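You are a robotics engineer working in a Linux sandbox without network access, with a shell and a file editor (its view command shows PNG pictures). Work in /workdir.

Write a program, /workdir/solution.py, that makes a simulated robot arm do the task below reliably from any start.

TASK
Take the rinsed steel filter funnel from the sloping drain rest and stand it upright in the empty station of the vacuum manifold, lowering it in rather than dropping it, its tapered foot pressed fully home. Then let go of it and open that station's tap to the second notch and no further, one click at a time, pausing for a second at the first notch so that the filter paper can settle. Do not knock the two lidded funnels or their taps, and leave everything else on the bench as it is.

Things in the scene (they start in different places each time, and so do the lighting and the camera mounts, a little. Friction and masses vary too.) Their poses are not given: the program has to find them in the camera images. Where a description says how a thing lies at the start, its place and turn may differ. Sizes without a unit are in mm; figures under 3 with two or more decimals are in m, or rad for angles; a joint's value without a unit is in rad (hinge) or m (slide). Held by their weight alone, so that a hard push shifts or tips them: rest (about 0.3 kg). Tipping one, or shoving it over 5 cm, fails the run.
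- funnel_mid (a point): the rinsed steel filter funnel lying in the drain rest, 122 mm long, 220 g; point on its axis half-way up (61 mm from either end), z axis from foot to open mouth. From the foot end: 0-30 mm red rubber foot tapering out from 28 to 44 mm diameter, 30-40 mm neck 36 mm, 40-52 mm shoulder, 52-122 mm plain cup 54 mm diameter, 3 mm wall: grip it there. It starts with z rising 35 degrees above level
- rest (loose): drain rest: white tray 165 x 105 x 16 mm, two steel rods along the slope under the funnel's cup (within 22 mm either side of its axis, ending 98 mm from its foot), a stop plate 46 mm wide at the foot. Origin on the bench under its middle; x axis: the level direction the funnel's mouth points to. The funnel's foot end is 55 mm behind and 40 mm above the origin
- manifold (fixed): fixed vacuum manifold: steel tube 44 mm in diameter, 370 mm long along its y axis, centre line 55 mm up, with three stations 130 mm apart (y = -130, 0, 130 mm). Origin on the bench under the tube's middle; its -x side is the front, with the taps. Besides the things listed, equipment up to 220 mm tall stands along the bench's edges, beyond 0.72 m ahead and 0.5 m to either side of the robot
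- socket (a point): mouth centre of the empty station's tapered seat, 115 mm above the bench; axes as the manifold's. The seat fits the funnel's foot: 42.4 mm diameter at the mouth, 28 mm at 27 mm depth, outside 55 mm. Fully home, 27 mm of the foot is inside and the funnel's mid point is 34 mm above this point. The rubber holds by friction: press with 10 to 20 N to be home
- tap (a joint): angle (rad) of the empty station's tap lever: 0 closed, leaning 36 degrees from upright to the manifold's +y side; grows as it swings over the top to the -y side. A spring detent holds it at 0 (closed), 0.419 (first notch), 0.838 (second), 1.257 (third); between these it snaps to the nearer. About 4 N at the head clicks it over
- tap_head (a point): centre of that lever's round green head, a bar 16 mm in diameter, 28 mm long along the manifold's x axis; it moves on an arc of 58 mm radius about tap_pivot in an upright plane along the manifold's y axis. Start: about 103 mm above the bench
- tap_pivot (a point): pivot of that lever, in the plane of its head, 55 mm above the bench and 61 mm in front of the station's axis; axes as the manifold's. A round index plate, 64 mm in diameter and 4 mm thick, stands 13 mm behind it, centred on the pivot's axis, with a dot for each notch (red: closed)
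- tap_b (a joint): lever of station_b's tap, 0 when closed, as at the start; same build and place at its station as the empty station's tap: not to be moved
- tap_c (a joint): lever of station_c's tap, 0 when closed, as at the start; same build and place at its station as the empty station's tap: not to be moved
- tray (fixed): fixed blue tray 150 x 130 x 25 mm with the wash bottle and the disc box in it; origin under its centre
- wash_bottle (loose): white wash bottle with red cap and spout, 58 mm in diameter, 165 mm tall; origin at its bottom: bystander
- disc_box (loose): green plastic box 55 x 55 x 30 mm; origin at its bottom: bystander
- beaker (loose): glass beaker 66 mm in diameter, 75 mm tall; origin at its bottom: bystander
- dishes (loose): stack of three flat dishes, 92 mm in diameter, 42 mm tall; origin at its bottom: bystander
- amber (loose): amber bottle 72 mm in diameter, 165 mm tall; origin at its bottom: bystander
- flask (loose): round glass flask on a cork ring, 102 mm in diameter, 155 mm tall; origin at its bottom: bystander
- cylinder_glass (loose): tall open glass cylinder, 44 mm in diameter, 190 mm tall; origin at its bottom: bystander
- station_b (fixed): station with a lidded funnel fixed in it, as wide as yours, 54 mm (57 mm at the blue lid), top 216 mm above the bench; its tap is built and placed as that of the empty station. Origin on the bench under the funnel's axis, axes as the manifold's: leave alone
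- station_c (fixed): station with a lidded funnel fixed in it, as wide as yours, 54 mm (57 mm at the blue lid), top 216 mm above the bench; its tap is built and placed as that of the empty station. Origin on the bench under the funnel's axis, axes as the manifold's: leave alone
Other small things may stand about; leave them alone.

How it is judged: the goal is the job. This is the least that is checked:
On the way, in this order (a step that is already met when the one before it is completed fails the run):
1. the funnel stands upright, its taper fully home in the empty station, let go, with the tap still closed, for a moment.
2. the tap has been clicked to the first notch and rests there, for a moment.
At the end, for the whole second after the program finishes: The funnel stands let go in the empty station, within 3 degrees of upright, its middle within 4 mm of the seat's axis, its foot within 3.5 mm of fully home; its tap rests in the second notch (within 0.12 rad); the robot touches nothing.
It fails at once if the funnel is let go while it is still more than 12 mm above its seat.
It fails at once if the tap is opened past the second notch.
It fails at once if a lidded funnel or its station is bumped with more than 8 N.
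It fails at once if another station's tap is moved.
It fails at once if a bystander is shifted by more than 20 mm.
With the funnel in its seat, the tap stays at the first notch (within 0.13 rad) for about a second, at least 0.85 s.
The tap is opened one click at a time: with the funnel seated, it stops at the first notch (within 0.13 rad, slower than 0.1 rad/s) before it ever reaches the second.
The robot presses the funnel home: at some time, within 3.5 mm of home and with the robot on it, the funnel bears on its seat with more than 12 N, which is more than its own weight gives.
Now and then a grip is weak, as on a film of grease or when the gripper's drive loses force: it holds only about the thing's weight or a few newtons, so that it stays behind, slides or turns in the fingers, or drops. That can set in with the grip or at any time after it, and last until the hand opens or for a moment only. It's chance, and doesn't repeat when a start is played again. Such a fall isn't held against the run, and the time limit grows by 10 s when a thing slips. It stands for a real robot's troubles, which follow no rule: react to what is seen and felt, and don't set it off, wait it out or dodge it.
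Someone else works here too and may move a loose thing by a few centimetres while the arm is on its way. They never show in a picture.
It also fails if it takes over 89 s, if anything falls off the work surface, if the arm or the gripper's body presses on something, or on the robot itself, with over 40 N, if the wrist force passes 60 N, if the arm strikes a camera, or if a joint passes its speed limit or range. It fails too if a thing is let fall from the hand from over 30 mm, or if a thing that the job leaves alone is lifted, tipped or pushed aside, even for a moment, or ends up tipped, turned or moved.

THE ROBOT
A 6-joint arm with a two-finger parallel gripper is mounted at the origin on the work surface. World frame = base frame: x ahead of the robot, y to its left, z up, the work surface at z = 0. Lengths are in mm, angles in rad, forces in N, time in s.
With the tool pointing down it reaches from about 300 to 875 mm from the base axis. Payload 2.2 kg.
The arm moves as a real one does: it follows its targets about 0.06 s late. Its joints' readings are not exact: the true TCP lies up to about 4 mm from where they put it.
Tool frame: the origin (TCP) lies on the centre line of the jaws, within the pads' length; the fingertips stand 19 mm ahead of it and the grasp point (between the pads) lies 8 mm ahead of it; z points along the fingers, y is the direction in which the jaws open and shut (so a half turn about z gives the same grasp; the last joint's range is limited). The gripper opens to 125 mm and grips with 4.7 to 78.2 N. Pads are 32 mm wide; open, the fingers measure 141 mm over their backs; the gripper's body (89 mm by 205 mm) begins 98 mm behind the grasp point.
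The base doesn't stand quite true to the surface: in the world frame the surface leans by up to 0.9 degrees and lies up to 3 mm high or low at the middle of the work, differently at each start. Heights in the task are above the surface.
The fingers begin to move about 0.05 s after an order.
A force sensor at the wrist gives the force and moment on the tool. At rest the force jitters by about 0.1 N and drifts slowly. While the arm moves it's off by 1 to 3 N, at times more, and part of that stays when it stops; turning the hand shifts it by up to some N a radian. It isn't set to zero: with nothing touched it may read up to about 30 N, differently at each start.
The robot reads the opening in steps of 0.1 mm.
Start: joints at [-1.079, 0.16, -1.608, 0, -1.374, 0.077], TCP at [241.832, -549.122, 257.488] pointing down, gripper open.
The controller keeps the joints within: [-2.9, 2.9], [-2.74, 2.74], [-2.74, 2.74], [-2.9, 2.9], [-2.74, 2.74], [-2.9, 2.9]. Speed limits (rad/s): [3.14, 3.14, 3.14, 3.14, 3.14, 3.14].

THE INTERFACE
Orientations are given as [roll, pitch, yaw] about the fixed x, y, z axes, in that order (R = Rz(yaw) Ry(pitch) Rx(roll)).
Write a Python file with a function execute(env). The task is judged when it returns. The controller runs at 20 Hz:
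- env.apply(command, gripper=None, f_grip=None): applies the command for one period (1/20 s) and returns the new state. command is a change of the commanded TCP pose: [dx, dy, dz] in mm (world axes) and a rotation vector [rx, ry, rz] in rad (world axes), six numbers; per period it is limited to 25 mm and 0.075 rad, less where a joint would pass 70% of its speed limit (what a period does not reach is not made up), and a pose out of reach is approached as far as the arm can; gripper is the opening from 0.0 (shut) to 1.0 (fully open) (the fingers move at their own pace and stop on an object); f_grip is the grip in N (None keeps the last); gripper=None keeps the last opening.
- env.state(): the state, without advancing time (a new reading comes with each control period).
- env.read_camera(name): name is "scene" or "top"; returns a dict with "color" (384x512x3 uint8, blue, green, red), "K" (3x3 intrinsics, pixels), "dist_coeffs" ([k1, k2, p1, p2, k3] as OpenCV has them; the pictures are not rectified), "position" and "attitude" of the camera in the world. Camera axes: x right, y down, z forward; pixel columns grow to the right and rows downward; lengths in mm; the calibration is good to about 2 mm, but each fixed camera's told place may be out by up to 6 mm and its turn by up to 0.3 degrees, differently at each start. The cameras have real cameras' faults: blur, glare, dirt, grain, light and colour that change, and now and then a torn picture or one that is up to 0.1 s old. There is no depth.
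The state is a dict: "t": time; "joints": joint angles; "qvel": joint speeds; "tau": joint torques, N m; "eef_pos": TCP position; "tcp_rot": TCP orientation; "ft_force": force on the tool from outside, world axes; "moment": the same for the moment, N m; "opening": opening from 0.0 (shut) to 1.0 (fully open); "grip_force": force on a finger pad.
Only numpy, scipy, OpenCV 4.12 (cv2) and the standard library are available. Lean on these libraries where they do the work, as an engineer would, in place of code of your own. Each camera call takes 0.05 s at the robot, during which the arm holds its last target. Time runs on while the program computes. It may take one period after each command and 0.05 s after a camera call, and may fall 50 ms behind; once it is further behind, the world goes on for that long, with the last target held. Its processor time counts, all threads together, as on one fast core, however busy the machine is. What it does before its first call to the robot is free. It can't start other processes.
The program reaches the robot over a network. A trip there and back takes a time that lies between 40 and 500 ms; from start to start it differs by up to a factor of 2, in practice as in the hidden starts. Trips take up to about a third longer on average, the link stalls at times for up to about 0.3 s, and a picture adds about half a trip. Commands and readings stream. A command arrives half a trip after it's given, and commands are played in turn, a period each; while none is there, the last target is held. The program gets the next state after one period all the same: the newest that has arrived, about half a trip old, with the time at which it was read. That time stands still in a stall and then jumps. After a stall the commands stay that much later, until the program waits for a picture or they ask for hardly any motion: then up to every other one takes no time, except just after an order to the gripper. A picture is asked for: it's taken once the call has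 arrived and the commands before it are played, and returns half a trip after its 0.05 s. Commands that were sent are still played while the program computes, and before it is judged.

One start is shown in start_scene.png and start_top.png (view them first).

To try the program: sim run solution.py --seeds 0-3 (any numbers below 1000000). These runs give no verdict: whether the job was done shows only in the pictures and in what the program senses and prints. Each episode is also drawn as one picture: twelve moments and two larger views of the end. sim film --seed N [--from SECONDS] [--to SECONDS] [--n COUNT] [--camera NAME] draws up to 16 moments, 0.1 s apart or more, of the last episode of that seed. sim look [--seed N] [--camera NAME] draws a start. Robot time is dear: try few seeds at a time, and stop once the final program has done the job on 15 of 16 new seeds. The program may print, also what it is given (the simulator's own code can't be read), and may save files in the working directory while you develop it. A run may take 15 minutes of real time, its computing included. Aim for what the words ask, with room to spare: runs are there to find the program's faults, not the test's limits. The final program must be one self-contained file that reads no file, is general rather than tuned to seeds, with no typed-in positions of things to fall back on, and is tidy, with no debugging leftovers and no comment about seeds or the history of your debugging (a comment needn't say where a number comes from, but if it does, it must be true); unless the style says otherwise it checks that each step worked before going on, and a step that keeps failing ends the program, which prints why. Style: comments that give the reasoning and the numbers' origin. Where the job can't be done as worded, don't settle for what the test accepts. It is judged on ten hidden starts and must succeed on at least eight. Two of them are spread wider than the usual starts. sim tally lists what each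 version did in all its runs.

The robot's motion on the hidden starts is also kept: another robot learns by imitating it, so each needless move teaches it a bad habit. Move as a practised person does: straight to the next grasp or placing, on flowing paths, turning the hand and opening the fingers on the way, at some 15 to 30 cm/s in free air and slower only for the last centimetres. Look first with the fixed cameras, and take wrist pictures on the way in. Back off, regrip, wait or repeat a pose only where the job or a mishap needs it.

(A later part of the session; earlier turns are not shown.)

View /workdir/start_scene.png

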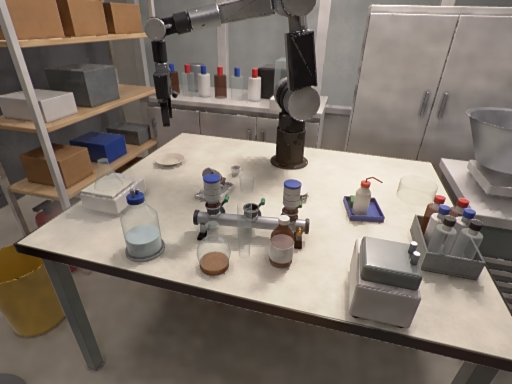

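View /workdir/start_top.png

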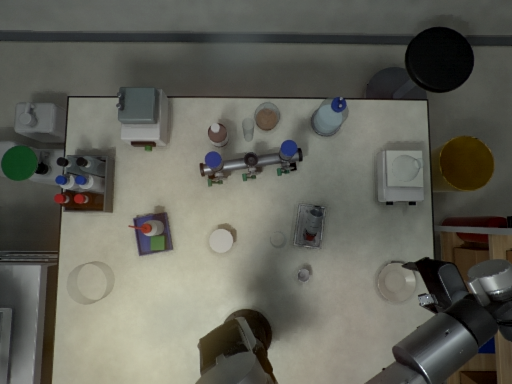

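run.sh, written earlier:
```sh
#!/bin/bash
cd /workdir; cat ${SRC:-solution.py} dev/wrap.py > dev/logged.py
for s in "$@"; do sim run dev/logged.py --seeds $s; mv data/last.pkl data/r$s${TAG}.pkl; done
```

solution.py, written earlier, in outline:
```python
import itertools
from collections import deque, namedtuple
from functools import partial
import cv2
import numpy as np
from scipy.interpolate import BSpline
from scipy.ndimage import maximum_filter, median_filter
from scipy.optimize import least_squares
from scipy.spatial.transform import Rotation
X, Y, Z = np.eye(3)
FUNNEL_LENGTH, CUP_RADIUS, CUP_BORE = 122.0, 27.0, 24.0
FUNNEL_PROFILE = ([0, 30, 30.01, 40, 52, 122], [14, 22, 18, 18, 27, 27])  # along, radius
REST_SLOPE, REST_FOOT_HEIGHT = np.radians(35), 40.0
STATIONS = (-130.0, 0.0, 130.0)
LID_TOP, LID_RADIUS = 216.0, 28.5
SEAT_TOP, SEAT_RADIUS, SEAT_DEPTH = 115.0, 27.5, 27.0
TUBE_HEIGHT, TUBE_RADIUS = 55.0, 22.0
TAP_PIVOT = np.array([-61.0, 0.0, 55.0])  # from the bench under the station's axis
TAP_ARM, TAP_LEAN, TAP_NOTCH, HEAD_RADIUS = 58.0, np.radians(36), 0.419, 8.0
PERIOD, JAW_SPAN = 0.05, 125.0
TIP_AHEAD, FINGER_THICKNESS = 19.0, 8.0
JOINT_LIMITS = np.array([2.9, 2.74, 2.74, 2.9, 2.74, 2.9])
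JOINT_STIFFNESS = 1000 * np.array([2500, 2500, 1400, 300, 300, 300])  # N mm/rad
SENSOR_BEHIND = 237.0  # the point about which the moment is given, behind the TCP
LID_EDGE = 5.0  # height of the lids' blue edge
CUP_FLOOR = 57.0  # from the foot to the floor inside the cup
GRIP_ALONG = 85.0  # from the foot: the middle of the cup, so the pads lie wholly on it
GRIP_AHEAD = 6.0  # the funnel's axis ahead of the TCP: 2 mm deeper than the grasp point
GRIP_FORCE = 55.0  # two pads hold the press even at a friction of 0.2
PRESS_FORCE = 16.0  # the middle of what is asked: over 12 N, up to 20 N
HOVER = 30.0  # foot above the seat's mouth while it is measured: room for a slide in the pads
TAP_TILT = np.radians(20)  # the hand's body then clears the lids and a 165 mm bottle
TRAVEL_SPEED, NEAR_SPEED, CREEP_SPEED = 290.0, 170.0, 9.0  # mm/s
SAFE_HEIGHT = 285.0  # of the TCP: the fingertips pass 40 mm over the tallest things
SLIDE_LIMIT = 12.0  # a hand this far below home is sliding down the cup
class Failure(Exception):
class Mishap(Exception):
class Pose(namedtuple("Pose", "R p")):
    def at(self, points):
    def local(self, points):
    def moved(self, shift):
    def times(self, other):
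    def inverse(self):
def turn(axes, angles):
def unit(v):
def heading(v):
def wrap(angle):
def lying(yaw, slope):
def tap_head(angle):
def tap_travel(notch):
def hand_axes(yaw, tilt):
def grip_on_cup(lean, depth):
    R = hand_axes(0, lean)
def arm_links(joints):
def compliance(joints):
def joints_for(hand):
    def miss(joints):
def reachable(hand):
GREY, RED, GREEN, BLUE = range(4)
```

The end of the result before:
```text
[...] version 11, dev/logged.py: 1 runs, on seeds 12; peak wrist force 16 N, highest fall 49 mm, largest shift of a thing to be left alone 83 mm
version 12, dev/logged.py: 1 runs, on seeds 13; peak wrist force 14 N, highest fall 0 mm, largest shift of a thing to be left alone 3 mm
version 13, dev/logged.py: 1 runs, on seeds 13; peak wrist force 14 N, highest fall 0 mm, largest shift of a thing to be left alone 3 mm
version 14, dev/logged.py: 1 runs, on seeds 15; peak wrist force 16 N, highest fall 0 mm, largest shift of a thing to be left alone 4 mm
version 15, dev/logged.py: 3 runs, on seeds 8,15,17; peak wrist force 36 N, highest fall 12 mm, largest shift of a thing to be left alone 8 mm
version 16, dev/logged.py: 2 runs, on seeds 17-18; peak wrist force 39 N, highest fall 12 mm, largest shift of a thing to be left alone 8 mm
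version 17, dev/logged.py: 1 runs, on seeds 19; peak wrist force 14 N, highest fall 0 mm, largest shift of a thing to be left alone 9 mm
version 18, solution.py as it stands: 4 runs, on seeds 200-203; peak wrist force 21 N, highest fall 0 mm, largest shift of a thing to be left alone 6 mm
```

```bash
cd /workdir && dev/run.sh 203 && cat > dev/f.py <<'E'
import sys,pickle,numpy as np
sys.path.insert(0,'.')
from solution import *
np.set_printoptions(precision=1,suppress=True)
log,shots=pickle.load(open(f'data/r{sys.argv[1]}.pkl','rb'))
a,b=float(sys.argv[2]),float(sys.argv[3]);F0=None
for c,g,x in log:
    if a<=x['t']<=b:
        if F0 is None:F0=np.array(x['ft_force'])
        print(round(x['t'],2),c[:3],np.array(x['eef_pos']),np.array(x['ft_force'])-F0,round(x['opening']*125,1),round(x['grip_force']))
E
python3 dev/f.py 203 2.3 11.5
cat > dev/d.py <<'E'
import sys,pickle,numpy as np,cv2
rows=[]
for n in sys.argv[1:]:
    log,shots=pickle.load(open(f'data/r{n}.pkl','rb'))
    t=[s[1]['color'] for s in shots if s[0]=='top']
    a,b=[cv2.cvtColor(x,cv2.COLOR_BGR2GRAY).astype(float) for x in (t[0],t[-1])]
    b*=np.median(a)/np.median(b)
    m=np.dstack([a,a,b]).clip(0,255).astype(np.uint8)[90:320,60:450]
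    rows.append(cv2.resize(m,None,fx=3,fy=3,interpolation=cv2.INTER_CUBIC))
cv2.imwrite('pics/a.png',np.vstack(rows))
E
python3 dev/d.py 19 2
```

View /workdir/pics/a.png

```text
seed 203: ran (23.69 s, 0.72 s of it while the program computed)
  peaks (forces smoothed over 0.04 s; joint_speed as a share of its limit): {'wrist_N': 15.25, 'joint_speed': 0.33}
  printed:
    Trying again: the grip gave way
    Done: the funnel is seated and its tap is at the second notch.
seed 203 drawn, picture: /workdir/pics/film_53_203.png
1 run
2.46 [-0.2  0.3 -0.7] [ 379.8 -455.1  181.9] [0. 0. 0.] 125.0 0
2.51 [-0.6  0.8 -2.2] [ 379.7 -455.2  182. ] [-0.3 -0.5  0.2] 125.0 0
2.56 [-1.   1.3 -3.7] [ 379.8 -455.4  182.1] [-0.5 -0.2  0.9] 125.0 0
2.61 [-1.4  1.7 -5.2] [ 380.2 -455.6  181.6] [ 0.2 -0.6  1.3] 125.0 0
2.66 [-1.9  2.  -6.7] [ 379.8 -455.3  179.6] [ 0.2 -0.4  2. ] 125.0 0
2.71 [-2.1  2.1 -7.5] [ 378.5 -454.1  175.4] [ 0.3 -0.6  1.7] 125.0 0
2.75 [-2.1  2.  -7.6] [ 376.8 -452.4  170.4] [ 0.2 -0.7  0.7] 125.0 0
2.8 [-2.1  2.  -7.6] [ 374.5 -450.   163.2] [-0.5 -0.9  0.6] 125.0 0
2.86 [-2.1  1.9 -7.6] [ 371.5 -447.   153.8] [ 0.1 -0.5  0. ] 125.0 0
2.91 [-2.2  1.9 -7.6] [ 368.9 -444.5  145.5] [-0.6 -0.6 -0.5] 125.0 0
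2.96 [-2.2  1.8 -7.6] [ 366.7 -442.2  137.6] [ 0.2 -0.6 -0.5] 125.0 0
3.01 [-2.2  1.8 -7.6] [ 364.7 -440.2  130. ] [-1.  -0.6  0.1] 125.0 0
3.06 [-1.9  1.6 -6.8] [ 362.9 -438.4  122.5] [-0.6  0.8  0.8] 125.0 0
3.11 [-1.5  1.2 -5.3] [ 361.  -436.6  115. ] [ 1.  -0.   1.1] 125.0 0
3.16 [-1.1  0.9 -3.8] [ 359.  -434.6  107.6] [-0.2  0.6  0.1] 125.0 0
3.21 [-0.6  0.5 -2.2] [ 357.1 -432.5  100.9] [-0.4 -0.2 -0.4] 125.0 0
3.25 [-0.2  0.2 -0.8] [ 355.7 -431.2   96.5] [-0.6  0.8 -1.1] 125.0 0
3.31 [0. 0. 0.] [ 354.5 -430.3   92.5] [-0.5  0.7 -0.9] 125.0 0
3.36 [0. 0. 0.] [ 354.1 -430.2   91.1] [-0.7 -0.2 -1.1] 125.0 0
3.41 [0. 0. 0.] [ 354.3 -430.6   91. ] [-0.1 -0.1 -0. ] 123.1 0
3.46 [0. 0. 0.] [ 354.7 -431.1   91.5] [ 0.1 -0.7  0.7] 113.8 0
3.51 [0. 0. 0.] [ 354.5 -431.    91.4] [ 0.2 -0.6  0.4] 101.6 0
3.56 [0. 0. 0.] [ 354.2 -430.7   91. ] [-0.5 -0.  -0.5] 88.4 0
3.61 [0. 0. 0.] [ 354.2 -430.8   91.1] [-0.3 -0.1 -0.3] 74.9 0
3.65 [0. 0. 0.] [ 354.4 -431.1   91.4] [ 0.3 -0.2  0.4] 63.4 0
3.71 [0. 0. 0.] [ 354.4 -431.2   91.4] [ 1.4 -0.3  2. ] 53.9 55
3.76 [0. 0. 1.] [ 354.3 -431.2   91.4] [ 0.3 -0.6  1.3] 53.9 55
3.8 [0.  0.1 2.4] [ 354.3 -431.2   91.4] [ 0.3 -0.6  1.6] 53.9 55
3.86 [0.  0.3 4.3] [ 354.3 -431.2   91.4] [ 0.2 -0.6  0.7] 53.9 55
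3.91 [0.1 0.7 5.9] [ 354.3 -431.1   91.6] [ 0.2 -1.4 -2.8] 53.9 55
3.96 [0.1 1.4 7.6] [ 353.6 -430.2   93.5] [ 0.5 -0.6 -3.8] 54.1 27
4.01 [0. 0. 0.] [ 353.  -429.5   98.1] [ 0.9 -0.2 -4.8] 53.9 55
4.06 [0. 0. 0.] [ 352.7 -429.4  105.1] [-0.1  0.1 -3.1] 53.9 55
4.11 [0. 0. 0.] [ 353.4 -429.7  113.3] [-3.3  2.8  1.8] 53.9 55
4.15 [0. 0. 0.] [ 356.  -431.4  116.9] [ 1.3 -0.6  2.8] 53.9 55
4.21 [0. 0. 0.] [ 355.9 -431.   116.2] [-0.1 -0.9 -0.3] 53.9 55
4.26 [0. 0. 0.] [ 354.1 -429.3  114. ] [-2.2  1.2 -2.9] 53.9 55
4.31 [0. 0. 0.] [ 354.4 -429.5  113.4] [ 0.2 -0.5 -2.9] 53.9 55
4.36 [0. 0. 0.] [ 354.8 -429.6  113.7] [ 0.3 -0.5 -1.4] 53.9 55
4.41 [0. 0. 0.] [ 354.8 -429.5  113.5] [ 0.3 -0.3 -1.6] 53.9 55
4.46 [0. 0. 0.] [ 354.5 -429.1  113.1] [-0.3  0.  -2.3] 53.9 55
4.51 [0. 0. 0.] [ 354.7 -429.1  113. ] [ 0.2 -0.3 -1.9] 53.9 55
4.55 [0. 0. 0.] [ 354.8 -429.2  113.2] [ 0.1 -0.5 -1.8] 53.9 55
4.61 [-0.  -0.1 -0.6] [ 354.9 -429.1  113.1] [ 0.2  0.  -1.7] 53.9 55
4.66 [-0.  -0.1 -0.7] [ 354.8 -429.   113. ] [-0.1 -0.2 -2. ] 53.9 55
4.71 [-0.  -0.1 -0.7] [ 354.9 -429.   113. ] [-0.   0.  -1.9] 53.9 55
4.76 [-0.  -0.1 -0.7] [ 355.  -429.1  112.7] [-0.2 -0.5 -1.8] 53.9 55
4.81 [-0.  -0.1 -0.7] [ 355.  -429.2  111.8] [ 0.  -0.5 -1.6] 53.9 55
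4.86 [-0.  -0.1 -0.7] [ 355.  -429.1  110.8] [-0.5 -0.6 -2.1] 53.9 55
4.91 [-0.  -0.1 -0.7] [ 355.1 -429.2  109.9] [-0.2 -0.3 -1.7] 53.9 55
4.96 [-0.  -0.1 -0.7] [ 355.1 -429.2  109.2] [-0.1 -0.4 -1.7] 53.9 55
5.01 [-0.  -0.1 -0.7] [ 355.  -429.2  108.3] [-0.1 -0.1 -1.8] 53.9 55
5.06 [-0.  -0.1 -0.7] [ 355.  -429.1  107.5] [-0.1 -0.6 -2.3] 53.9 55
5.11 [-0.  -0.1 -0.7] [ 355.  -429.1  106.8] [ 0.  -0.2 -2.2] 53.9 55
5.16 [-0.  -0.1 -0.7] [ 355.  -429.2  106. ] [-0.4 -0.1 -1.8] 53.9 55
5.21 [-0.  -0.1 -0.7] [ 355.1 -429.2  105.3] [ 0.1 -0.4 -1.6] 53.9 55
5.26 [-0.  -0.1 -0.7] [ 355.1 -429.2  104.5] [-0.1 -0.2 -1.7] 53.9 55
5.31 [-0.  -0.1 -0.7] [ 355.1 -429.2  103.8] [-0.3 -0.2 -1.5] 53.9 55
5.36 [-0.  -0.1 -0.7] [ 355.1 -429.3  103. ] [-0.2 -0.1 -1.5] 53.9 55
5.41 [-0.  -0.1 -0.7] [ 355.2 -429.3  102.3] [ 0.1 -0.1 -1.7] 53.9 55
5.46 [-0.  -0.1 -0.7] [ 355.2 -429.4  101.5] [ 0.5  0.3 -1.5] 53.9 55
5.5 [-0.  -0.1 -0.7] [ 355.1 -429.5  100.9] [ 0.4 -0.1 -2. ] 53.9 55
5.56 [-0.  -0.1 -0.7] [ 354.9 -429.7  100.1] [-0.4  0.  -1.7] 53.9 55
5.61 [-0.  -0.1 -0.7] [ 354.8 -429.8   99.3] [-0.2 -0.1 -1.8] 53.9 55
5.66 [-0.  -0.1 -0.7] [ 354.8 -429.9   98.6] [-0.3  0.  -1.9] 53.9 55
5.71 [-0.  -0.1 -0.7] [ 354.7 -430.1   97.9] [-0.  -0.2 -1.6] 53.9 55
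5.76 [-0.  -0.1 -0.7] [ 354.6 -430.3   97.1] [-0.  -0.2 -1.4] 53.9 55
5.81 [-0.  -0.1 -0.7] [ 354.5 -430.4   96.4] [ 0.1 -0.5 -1.8] 53.9 55
5.86 [-0.  -0.1 -0.7] [ 354.5 -430.5   95.7] [ 0.1 -0.3 -1.7] 53.9 55
5.91 [-0.  -0.1 -0.7] [ 354.1 -430.6   95.1] [-0.5 -0.  -0.8] 53.9 55
5.96 [-0.  -0.1 -0.7] [ 353.8 -430.7   94.6] [-1.7 -0.5 -0.5] 53.9 55
6.01 [-0.  -0.1 -0.7] [ 353.6 -430.7   94.1] [-0.5 -0.   3.3] 53.9 55
6.06 [-0.  -0.1 -0.7] [ 353.6 -430.7   94.1] [-0.8  0.5  5.6] 53.9 55
6.11 [0. 0. 0.] [ 353.7 -430.8   93.9] [0.  0.5 9.6] 53.9 55
6.15 [0. 0. 0.] [ 353.7 -430.8   93.8] [ 0.3  0.6 11.9] 53.9 55
6.21 [0. 0. 0.] [ 354.3 -431.2   93.1] [-1.3  1.   3.1] 55.9 0
6.26 [0. 0. 0.] [ 354.6 -431.4   90.9] [-0.4  0.4 -0.2] 65.0 0
6.31 [0. 0. 0.] [ 353.9 -430.8   90.3] [-1.6  1.3 -0.1] 77.2 0
6.36 [ 0.2 -0.2  0.8] [ 354.5 -431.4   90.6] [ 0.8 -0.4  0.3] 85.5 0
6.41 [ 0.6 -0.5  2.3] [ 354.6 -431.3   90.8] [ 0.1 -0.2  0.6] 88.5 0
6.46 [ 1.1 -0.9  3.8] [ 354.4 -431.1   90.4] [ 0.  -0.3 -0.4] 89.4 0
6.51 [ 1.5 -1.2  5.4] [ 353.9 -430.8   90.6] [-0.1 -0.7 -1.1] 89.8 0
6.56 [ 2.  -1.6  6.9] [ 353.7 -430.5   92.5] [-0.7  0.6 -1.7] 89.9 0
6.61 [ 2.2 -1.8  7.7] [ 354.6 -431.3   96.6] [-0.6  1.  -1.4] 89.9 0
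6.66 [ 2.2 -1.8  7.7] [ 356.5 -433.1  103. ] [-0.6 -0.3 -1.1] 89.9 0
6.71 [ 2.2 -1.8  7.7] [ 359.1 -435.6  111.1] [-0.4 -0.9 -1.3] 90.1 0
6.76 [ 2.2 -1.8  7.7] [ 361.9 -438.3  120. ] [ 0.7  0.1 -0.5] 90.1 0
6.81 [ 2.2 -1.8  7.7] [ 364.6 -440.9  128.7] [ 0.  -0.3 -0. ] 90.1 0
6.86 [ 2.2 -1.8  7.7] [ 366.8 -442.9  136.8] [-0.9 -0.3  0.2] 90.1 0
6.91 [ 2.  -1.6  6.9] [ 368.9 -444.5  144.4] [-1.8  0.1  0.6] 90.1 0
6.95 [ 1.5 -1.2  5.4] [ 370.7 -445.7  150.7] [-1.5 -0.1  0.1] 90.1 0
7.01 [ 1.1 -0.9  3.8] [ 373.3 -447.6  159.3] [-1.3  0.3  0.2] 90.1 0
7.05 [ 0.7 -0.5  2.3] [ 375.1 -449.   165.1] [-0.2 -0.1 -0. ] 90.1 0
7.11 [ 0.2 -0.2  0.8] [ 377.2 -450.6  171.4] [ 0.6 -0.3  1.2] 90.1 0
7.16 [0. 0. 0.] [ 378.3 -451.2  174.8] [ 0.2 -0.   1. ] 90.1 0
7.21 [0. 0. 0.] [ 378.8 -451.3  176.3] [ 0.4 -0.8  0.7] 90.1 0
7.26 [0. 0. 0.] [ 378.7 -451.   176.5] [ 0.  -0.3  0.6] 90.1 0
7.31 [0. 0. 0.] [ 378.5 -450.6  176. ] [-0.2  0.2 -0.5] 90.1 0
7.35 [0. 0. 0.] [ 378.5 -450.6  175.9] [ 0.3 -0.1 -0.5] 90.1 0
7.41 [0. 0. 0.] [ 378.6 -450.7  176.1] [-0.2 -0.2  0.1] 90.1 0
7.46 [0. 0. 0.] [ 378.6 -450.6  176. ] [-0.2 -0.2  0. ] 90.1 0
7.51 [0. 0. 0.] [ 378.6 -450.5  175.8] [-0.3 -0.2 -0.1] 90.1 0
8.02 [ 0.  -0.1  0.3] [ 378.4 -450.3  175.4] [ 0.1 -0.3  0.1] 90.1 0
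8.07 [ 0.  -0.1  0.3] [ 378.4 -450.3  175.5] [ 0.1 -0.2  0.1] 90.1 0
8.12 [0. 0. 0.] [ 378.4 -450.3  175.5] [ 0.1 -0.1 -0. ] 92.0 0
8.58 [-0.2  0.2 -0.8] [ 378.  -449.9  175.6] [-0.  -0.2  0.3] 125.0 0
8.62 [-0.6  0.5 -2.3] [ 378.1 -450.   175.7] [-0.1  0.2  0.3] 125.0 0
8.68 [-1.1  0.8 -3.8] [ 378.2 -450.1  175.7] [ 0.2 -0.2  0. ] 125.0 0
8.73 [-1.5  1.2 -5.3] [ 378.1 -450.1  175.5] [-0.  -0.2  0.8] 125.0 0
8.78 [-1.9  1.5 -6.8] [ 378.4 -450.4  173.7] [ 0.9 -1.   1.5] 125.0 0
8.83 [-2.2  1.7 -7.7] [ 377.6 -449.7  169.2] [-0.4 -0.7  2. ] 125.0 0
8.88 [-2.2  1.7 -7.7] [ 376.1 -448.2  163.6] [-0.2 -0.4  0.8] 125.0 0
8.93 [-2.2  1.7 -7.7] [ 373.2 -445.5  154.4] [0.6 0.5 0.3] 125.0 0
8.98 [-2.2  1.7 -7.7] [ 370.7 -443.1  146.3] [0.8 0.6 0.1] 125.0 0
9.03 [-2.2  1.7 -7.7] [ 368.2 -441.   138.4] [-0.6  1.1  0.3] 125.0 0
9.08 [-2.2  1.7 -7.7] [ 365.9 -439.4  131.1] [-0.1  0.8  0.7] 125.0 0
9.13 [-1.9  1.6 -6.8] [ 363.8 -438.   123.7] [-1.3  0.4  0.1] 125.0 0
9.18 [-1.5  1.2 -5.3] [ 361.7 -436.5  116.1] [-0.8 -0.8 -0.9] 125.0 0
9.23 [-1.1  0.9 -3.8] [ 359.4 -434.7  108.6] [-0.2  0.4 -1.1] 125.0 0
9.28 [-0.6  0.5 -2.3] [ 357.2 -433.   101.8] [-0.7  0.4 -2.2] 125.0 0
9.33 [-0.2  0.2 -0.8] [ 355.4 -431.6   96.6] [ 0.1  0.6 -1.8] 125.0 0
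9.38 [0. 0. 0.] [ 354.3 -430.9   93.3] [-0.3  0.9 -0.9] 125.0 0
9.43 [0. 0. 0.] [ 354.  -430.9   91.8] [-0.5  0.5 -0.5] 125.0 0
9.48 [0. 0. 0.] [ 354.3 -431.2   91.7] [0.  0.4 0.3] 123.1 0
9.53 [0. 0. 0.] [ 354.6 -431.8   92.2] [ 0.1 -0.   0.6] 113.8 0
9.58 [0. 0. 0.] [ 354.5 -431.7   92.1] [ 0.  -0.2  0.5] 101.6 0
9.63 [0. 0. 0.] [ 354.2 -431.3   91.7] [-0.4  0.  -0.2] 88.4 0
9.68 [0. 0. 0.] [ 354.3 -431.5   91.8] [-0.4 -0.1 -0.1] 74.9 0
9.73 [0. 0. 0.] [ 354.5 -431.7   92.1] [ 0.3 -0.3  0.6] 61.1 0
9.78 [0. 0. 0.] [ 354.6 -431.6   92.1] [ 1.3 -0.7  1.4] 53.8 55
9.83 [0. 0. 1.] [ 354.6 -431.6   92.1] [ 1.  -0.6  1. ] 53.8 55
9.88 [0.  0.1 2.4] [ 354.6 -431.7   92.1] [ 1.  -0.4  1.4] 53.8 55
9.93 [0.  0.3 4.3] [ 354.6 -431.6   92.1] [ 0.9 -0.4  1. ] 53.8 55
9.98 [0.1 0.7 5.9] [ 354.6 -431.6   92.3] [ 0.6 -1.  -2.5] 53.8 55
10.03 [0.1 1.4 7.6] [ 353.9 -431.    94.1] [-0.1 -0.5 -3.7] 53.8 55
10.08 [0.3 2.4 9.1] [ 353.  -430.1   98.7] [-0.2  0.1 -4.5] 53.8 55
10.13 [ 0.4  3.7 10.4] [ 352.9 -430.   105.6] [ 0.3  0.2 -4.2] 53.8 55
10.18 [ 0.6  5.3 11.6] [ 353.2 -429.9  113.1] [-0.2 -1.3 -4.3] 53.8 55
10.23 [ 0.7  6.9 12.4] [ 354.5 -428.7  125.6] [ 1.3 -3.4 -3.9] 53.8 55
10.28 [ 0.8  7.8 12. ] [ 355.4 -425.2  137.2] [-0.2 -3.2 -2.4] 53.8 55
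10.33 [ 0.9  8.4 11.3] [ 356.  -419.4  149.2] [-0.4 -2.5 -2.7] 53.8 55
10.38 [0.8 7.9 9.7] [ 356.7 -412.   162. ] [-0.4 -2.1 -2.1] 53.8 55
10.43 [0.9 8.2 8.4] [ 358.  -403.8  174.8] [-1.7 -2.3 -0.1] 53.8 55
10.48 [ 1.1 10.4  8. ] [ 358.9 -394.9  187. ] [-0.7  1.1 -0.2] 53.8 55
10.53 [ 1.3 12.2  7.2] [ 359.7 -386.4  197.4] [ 0.   0.8 -1.2] 53.8 55
10.58 [ 1.4 12.9  6.1] [ 360.6 -378.2  205.5] [ 0.4 -1.4 -1.7] 53.8 55
10.62 [ 1.4 13.3  5.1] [ 361.1 -369.5  211.3] [-0.6 -3.2 -3.1] 53.8 55
10.68 [ 1.5 13.6  4.3] [ 362.4 -354.4  219.3] [ 0.3  0.3 -3.3] 53.8 55
10.73 [ 1.5 13.8  3.7] [ 364.1 -340.9  225.6] [-0.1  1.5 -0.4] 53.8 55
10.78 [ 1.5 13.9  3.1] [ 365.5 -327.4  230.8] [ 0.7 -1.9 -1.7] 53.8 55
10.83 [ 1.5 14.   2.7] [ 366.9 -313.5  235. ] [ 0.4 -0.5 -1.9] 53.8 53
10.88 [ 1.5 14.1  2.3] [ 368.  -301.7  238. ] [-0.5 -1.3 -1.3] 53.8 53
10.93 [ 1.5 14.1  1.9] [ 369.6 -285.4  241.5] [-1.6  0.5 -0.2] 53.8 53
10.98 [ 1.5 14.1  1.6] [ 371.1 -271.3  244.1] [-0.7 -0.8 -0.6] 53.8 53
11.03 [ 1.5 14.2  1.4] [ 372.5 -257.1  246.2] [-0.2  0.4 -0.5] 53.8 53
11.07 [ 1.5 14.2  1.1] [ 373.7 -245.3  247.8] [ 0.2 -0.6 -1.5] 53.8 53
11.13 [ 1.5 14.2  0.9] [ 375.4 -228.7  249.6] [-0.2 -1.   0. ] 53.8 53
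11.18 [ 1.5 14.2  0.7] [ 377.1 -214.1  250.8] [-0.4 -0.6 -0.3] 53.8 53
11.23 [ 1.5 14.2  0.6] [ 378.6 -199.7  251.8] [ 0.6 -0.4 -1.3] 53.8 53
11.28 [ 1.6 14.2  0.5] [ 380.  -185.6  252.7] [-0.2 -0.1  0.3] 53.8 53
11.33 [ 1.8 14.2  0.5] [ 381.4 -171.4  253.4] [-1.  -0.6 -1.9] 53.8 53
11.38 [ 2.  14.2  0.5] [ 382.9 -157.2  253.9] [ 0.5 -0.4 -1.5] 53.8 53
11.43 [ 2.3 14.1  0.5] [ 384.5 -143.   254.3] [-0.8  0.2 -2.4] 53.8 53
11.48 [ 2.5 14.1  0.5] [ 386.3 -128.9  254.7] [-0.7 -0.4 -2.7] 53.8 53
Traceback (most recent call last):
  File "/workdir/dev/d.py", line 4, in <module>
    log,shots=pickle.load(open(f'data/r{n}.pkl','rb'))
                          ~~~~^^^^^^^^^^^^^^^^^^^^^^^
FileNotFoundError: [Errno 2] No such file or directory: 'data/r19.pkl'
```

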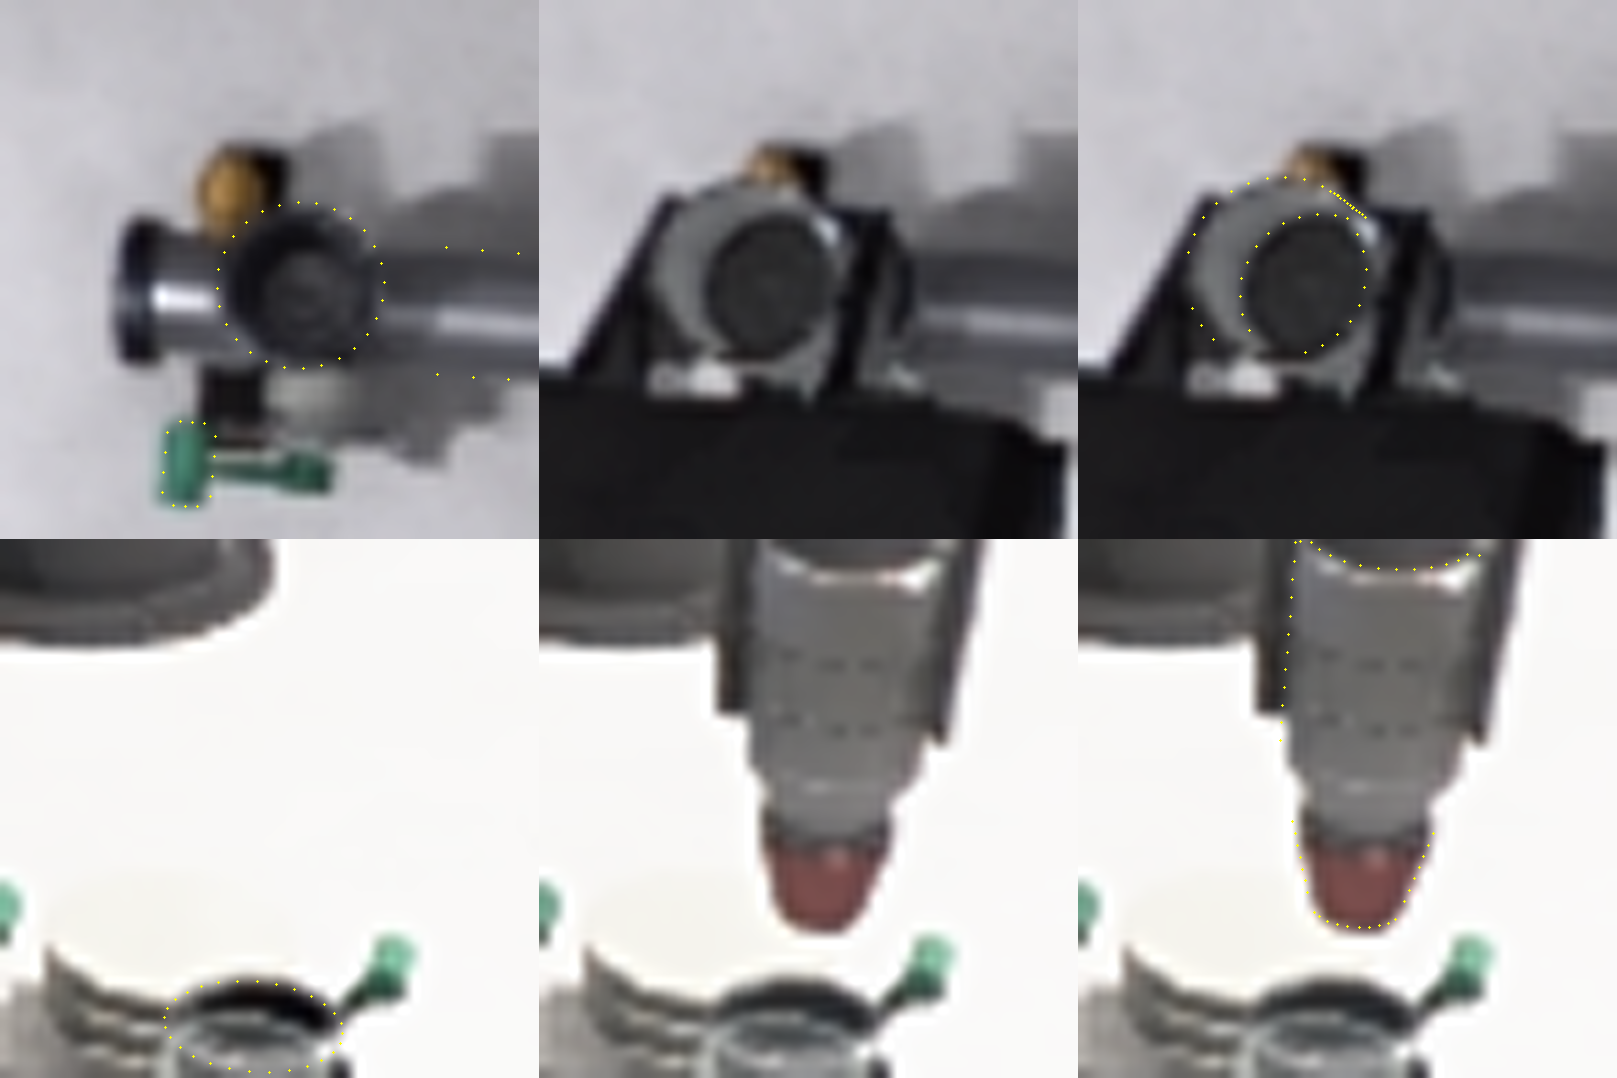

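```bash
cd /workdir && ls data | grep '^r' | tr '\n' ' '; python3 dev/f.py 203 14.5 18.5 | cut -c1-90; python3 dev/d.py 2 203
```

View /workdir/pics/a.png

```text
r1.pkl r10b.pkl r11.pkl r116.pkl r12c.pkl r13t.pkl r14.pkl r15.pkl r15r.pkl r17s.pkl r18s.pkl r19r.pkl r2.pkl r203.pkl r3.pkl r32.pkl r35.pkl r4.pkl r41.pkl r5.pkl r6.pkl r7.pkl r77.pkl r8.pkl r97.pkl r9a.pkl rows.npy 14.53 [-0.1 -0.5 -0.4] [519.3  48.3 185.9] [0. 0. 0.] 53.8 53
14.58 [-0.  -0.5 -0.4] [519.4  48.1 185.6] [ 0.3  0.7 -0.6] 53.8 52
14.63 [-0.  -0.4 -0.4] [519.5  47.9 185.3] [ 0.7  0.9 -0.4] 53.8 52
14.68 [ 0.  -0.3 -0.4] [519.6  47.7 184.9] [ 0.9  1.5 -0.3] 53.8 53
14.73 [ 0.  -0.3 -0.4] [519.6  47.5 184.5] [ 0.6  1.6 -0.8] 53.8 52
14.78 [ 0.  -0.2 -0.4] [519.6  47.4 184.1] [ 0.3  1.9 -0.6] 53.8 52
14.83 [ 0.  -0.2 -0.4] [519.6  47.2 183.6] [ 0.2  2.2 -0.8] 53.8 52
14.88 [-0.  -0.2 -0.4] [519.5  47.  183.1] [ 0.7  1.9 -0.8] 53.8 52
14.93 [ 0.  -0.2 -0.4] [519.5  46.9 182.6] [ 0.3  2.  -1. ] 53.8 52
14.98 [ 0.  -0.2 -0.4] [519.5  46.7 182.1] [ 0.6  2.4 -1.1] 53.8 52
15.03 [ 0.  -0.2 -0.4] [519.4  46.6 181.6] [ 0.6  2.4 -1.1] 53.8 52
15.08 [ 0.  -0.1 -0.4] [519.4  46.5 181.1] [ 0.2  2.4 -1.3] 53.8 52
15.13 [ 0.  -0.1 -0.4] [519.3  46.3 180.6] [ 0.6  2.6 -1.3] 53.8 52
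15.18 [ 0.  -0.1 -0.4] [519.3  46.2 180.1] [ 0.8  2.2 -0.9] 53.8 52
15.23 [ 0.  -0.1 -0.4] [519.3  46.  179.7] [ 0.6  2.2 -1.2] 53.8 52
15.28 [ 0.  -0.2 -0.4] [519.4  45.9 179.3] [ 0.5  2.6 -1.2] 53.8 52
15.33 [ 0.  -0.1 -0.4] [519.4  45.8 178.9] [ 0.6  3.  -1.2] 53.8 52
15.38 [ 0.  -0.1 -0.4] [519.5  45.6 178.6] [ 0.7  2.8 -0.8] 53.8 52
15.43 [ 0.  -0.1 -0.4] [519.7  45.5 178.3] [ 0.7  2.6 -0.5] 53.8 53
15.48 [ 0.  -0.1 -0.4] [519.9  45.4 178.1] [1.  2.8 0.1] 53.8 53
15.53 [ 0.  -0.1 -0.4] [520.   45.3 177.9] [1.2 2.5 0.3] 53.8 53
15.58 [ 0.  -0.1 -0.4] [520.2  45.3 177.7] [1.2 2.5 1. ] 53.8 53
15.63 [ 0.  -0.1 -0.4] [520.4  45.2 177.5] [1.7 2.6 1.6] 53.8 53
15.68 [ 0.  -0.1 -0.4] [520.6  45.1 177.2] [1.8 2.2 1.8] 53.8 53
15.73 [ 0.  -0.1 -0.4] [520.8  45.1 177. ] [1.6 2.2 2.5] 53.8 53
15.78 [ 0.  -0.2 -0.4] [520.9  45.  176.7] [2.2 2.3 3.3] 53.8 53
15.82 [ 0.  -0.2 -0.4] [521.   45.  176.5] [2.5 2.5 4.1] 53.8 53
15.88 [ 0.  -0.1 -0.4] [521.1  44.9 176. ] [2.6 2.2 4.4] 53.8 53
15.93 [ 0.  -0.1 -0.4] [521.   44.8 175.4] [2.6 2.9 4. ] 53.8 53
15.98 [ 0.  -0.1 -0.4] [521.   44.8 175. ] [0.9 3.6 7.5] 53.8 55
16.03 [-0.4 -0.2 -0.6] [521.1  44.7 174.9] [-1.   4.1 10.2] 53.8 55
16.08 [-0.3 -0.1 -0.2] [521.3  44.7 174.8] [-3.4  4.7 12. ] 53.8 55
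16.13 [-0.4 -0.2 -0.4] [521.4  44.7 174.7] [-3.9  4.8 13.8] 53.8 55
16.18 [-0.4 -0.2 -0.3] [521.4  44.7 174.7] [-3.8  5.  13.9] 53.8 55
16.23 [-0.3 -0.1 -0.2] [521.4  44.7 174.7] [-3.4  4.7 13.6] 53.8 55
16.28 [-0.4 -0.2 -0.4] [521.4  44.7 174.7] [-3.6  4.7 14.2] 53.8 55
16.33 [0.4 0.2 0.4] [521.4  44.7 174.7] [-3.7  5.1 14.4] 53.8 55
16.38 [1.2 0.6 1.3] [521.4  44.7 174.7] [-3.2  5.1 14.3] 53.8 55
16.43 [1.6 0.8 1.8] [521.4  44.7 174.7] [-3.1  4.9 14.7] 53.8 55
16.48 [1.2 0.6 1.3] [521.4  44.7 174.7] [-3.1  5.1 14.6] 53.8 55
16.52 [0.4 0.2 0.4] [521.4  44.7 174.7] [-3.6  4.9 14.3] 53.8 55
16.58 [0. 0. 0.] [521.4  44.7 174.7] [-4.5  4.6 13. ] 53.8 55
16.63 [0. 0. 0.] [521.5  44.7 174.7] [-4.7  4.7 11.7] 53.8 55
16.68 [0. 0. 0.] [521.6  45.  174.5] [2.5 6.3 1.8] 55.9 0
16.68 [0. 0. 0.] [521.6  45.  174.5] [2.5 6.3 1.8] 55.9 0
16.68 [0. 0. 0.] [521.6  45.  174.5] [2.5 6.3 1.8] 55.9 0
16.68 [0. 0. 0.] [521.6  45.  174.5] [2.5 6.3 1.8] 55.9 0
16.68 [0. 0. 0.] [521.6  45.  174.5] [2.5 6.3 1.8] 55.9 0
16.93 [0. 0. 0.] [520.   44.4 172.2] [ 0.5  4.2 -1.3] 79.8 0
16.98 [-0.9  0.1  0.1] [520.6  44.7 172.9] [ 1.4  4.3 -0.3] 79.9 0
17.03 [-2.4  0.3  0.2] [521.2  44.9 173.8] [1.6 4.6 0.6] 79.9 0
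17.08 [-4.   0.5  0.3] [521.2  44.8 173.7] [ 1.1  4.2 -0.2] 80.1 0
17.13 [-5.7  0.8  0.3] [521.2  44.8 173.7] [ 1.   4.6 -0.5] 80.1 0
17.18 [-7.3  1.2  0.3] [521.4  44.8 174. ] [ 1.4  4.9 -0.1] 80.1 0
17.23 [-8.   1.7  0.2] [521.5  44.9 174.3] [1.1 4.5 0.1] 80.1 0
17.28 [-7.9  2.2  0. ] [521.4  44.8 174.7] [ 1.6  4.6 -0.9] 80.1 0
17.33 [-7.7  2.8 -0.2] [520.5  44.9 176.1] [ 3.2  4.3 -0.7] 80.1 0
17.38 [-7.3  3.7 -0.6] [517.2  45.3 177.2] [2.8 3.9 0.2] 80.1 0
17.43 [-5.9  4.3 -1. ] [511.4  45.7 177.1] [ 1.7  3.3 -1.3] 80.1 0
17.48 [-3.9  4.2 -1.2] [504.   46.4 177.1] [ 1.8  3.1 -1.3] 80.1 0
17.53 [-2.6  4.7 -1.5] [496.   48.  177.4] [ 1.7  4.6 -1.1] 80.1 0
17.58 [-1.4  5.4 -2. ] [487.9  50.4 177.7] [ 1.   3.7 -0.4] 80.1 0
17.63 [ 0.   5.4 -2.1] [480.1  53.2 177.9] [ 1.   5.  -1.3] 80.1 0
17.68 [ 0.8  5.3 -2.5] [472.8  56.9 177.5] [1.  3.8 0. ] 80.1 0
17.73 [ 0.8  5.2 -3.4] [466.6  61.5 176.7] [1.4 5.5 1.7] 74.1 0
17.77 [ 0.8  4.9 -4.7] [462.4  65.2 175.1] [0.7 4.9 0.3] 65.0 0
17.83 [ 0.6  4.1 -5.6] [458.3  70.4 172.9] [-0.1  3.7  0.3] 50.2 0
17.88 [ 0.6  3.5 -7.3] [457.   75.8 171.3] [0.2 4.8 0.4] 36.6 0
17.93 [ 0.4  2.3 -7.9] [457.   80.4 169.9] [0.7 4.6 0.8] 25.2 0
17.98 [ 0.3  1.4 -8.1] [458.1  86.8 167.3] [2.4 4.4 0.3] 9.7 0
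18.03 [ 0.1  0.6 -8.2] [459.5  92.  164.2] [2.1 4.4 1. ] 3.4 0
18.08 [ 0.1  0.  -7.4] [460.8  97.  160. ] [2.  5.3 2.4] 1.2 0
18.13 [-0.  -0.3 -5.7] [461.8 101.4 154.5] [2.7 5.1 1.8] 0.5 0
18.18 [-0.  -0.3 -4.1] [462.  104.9 147.4] [1.3 4.3 1.4] 0.5 0
18.23 [-0.  -0.2 -2.4] [462.2 107.7 139.1] [ 2.2  4.1 -0.1] 0.5 0
18.27 [-0.  -0.1 -0.8] [462.2 109.  131.9] [ 1.3  4.5 -1.2] 0.5 0
18.33 [0. 0. 0.] [461.9 109.8 122. ] [-0.   5.4 -0.9] 0.5 0
18.38 [0. 0. 0.] [462.1 110.1 114.7] [ 1.1  4.3 -1.2] 0.5 0
18.43 [0. 0. 0.] [462.1 110.2 108.6] [ 1.7  5.  -1.4] 0.5 0
18.48 [0. 0. 0.] [461.4 109.5 103.7] [ 1.   3.6 -1.7] 0.5 0
```

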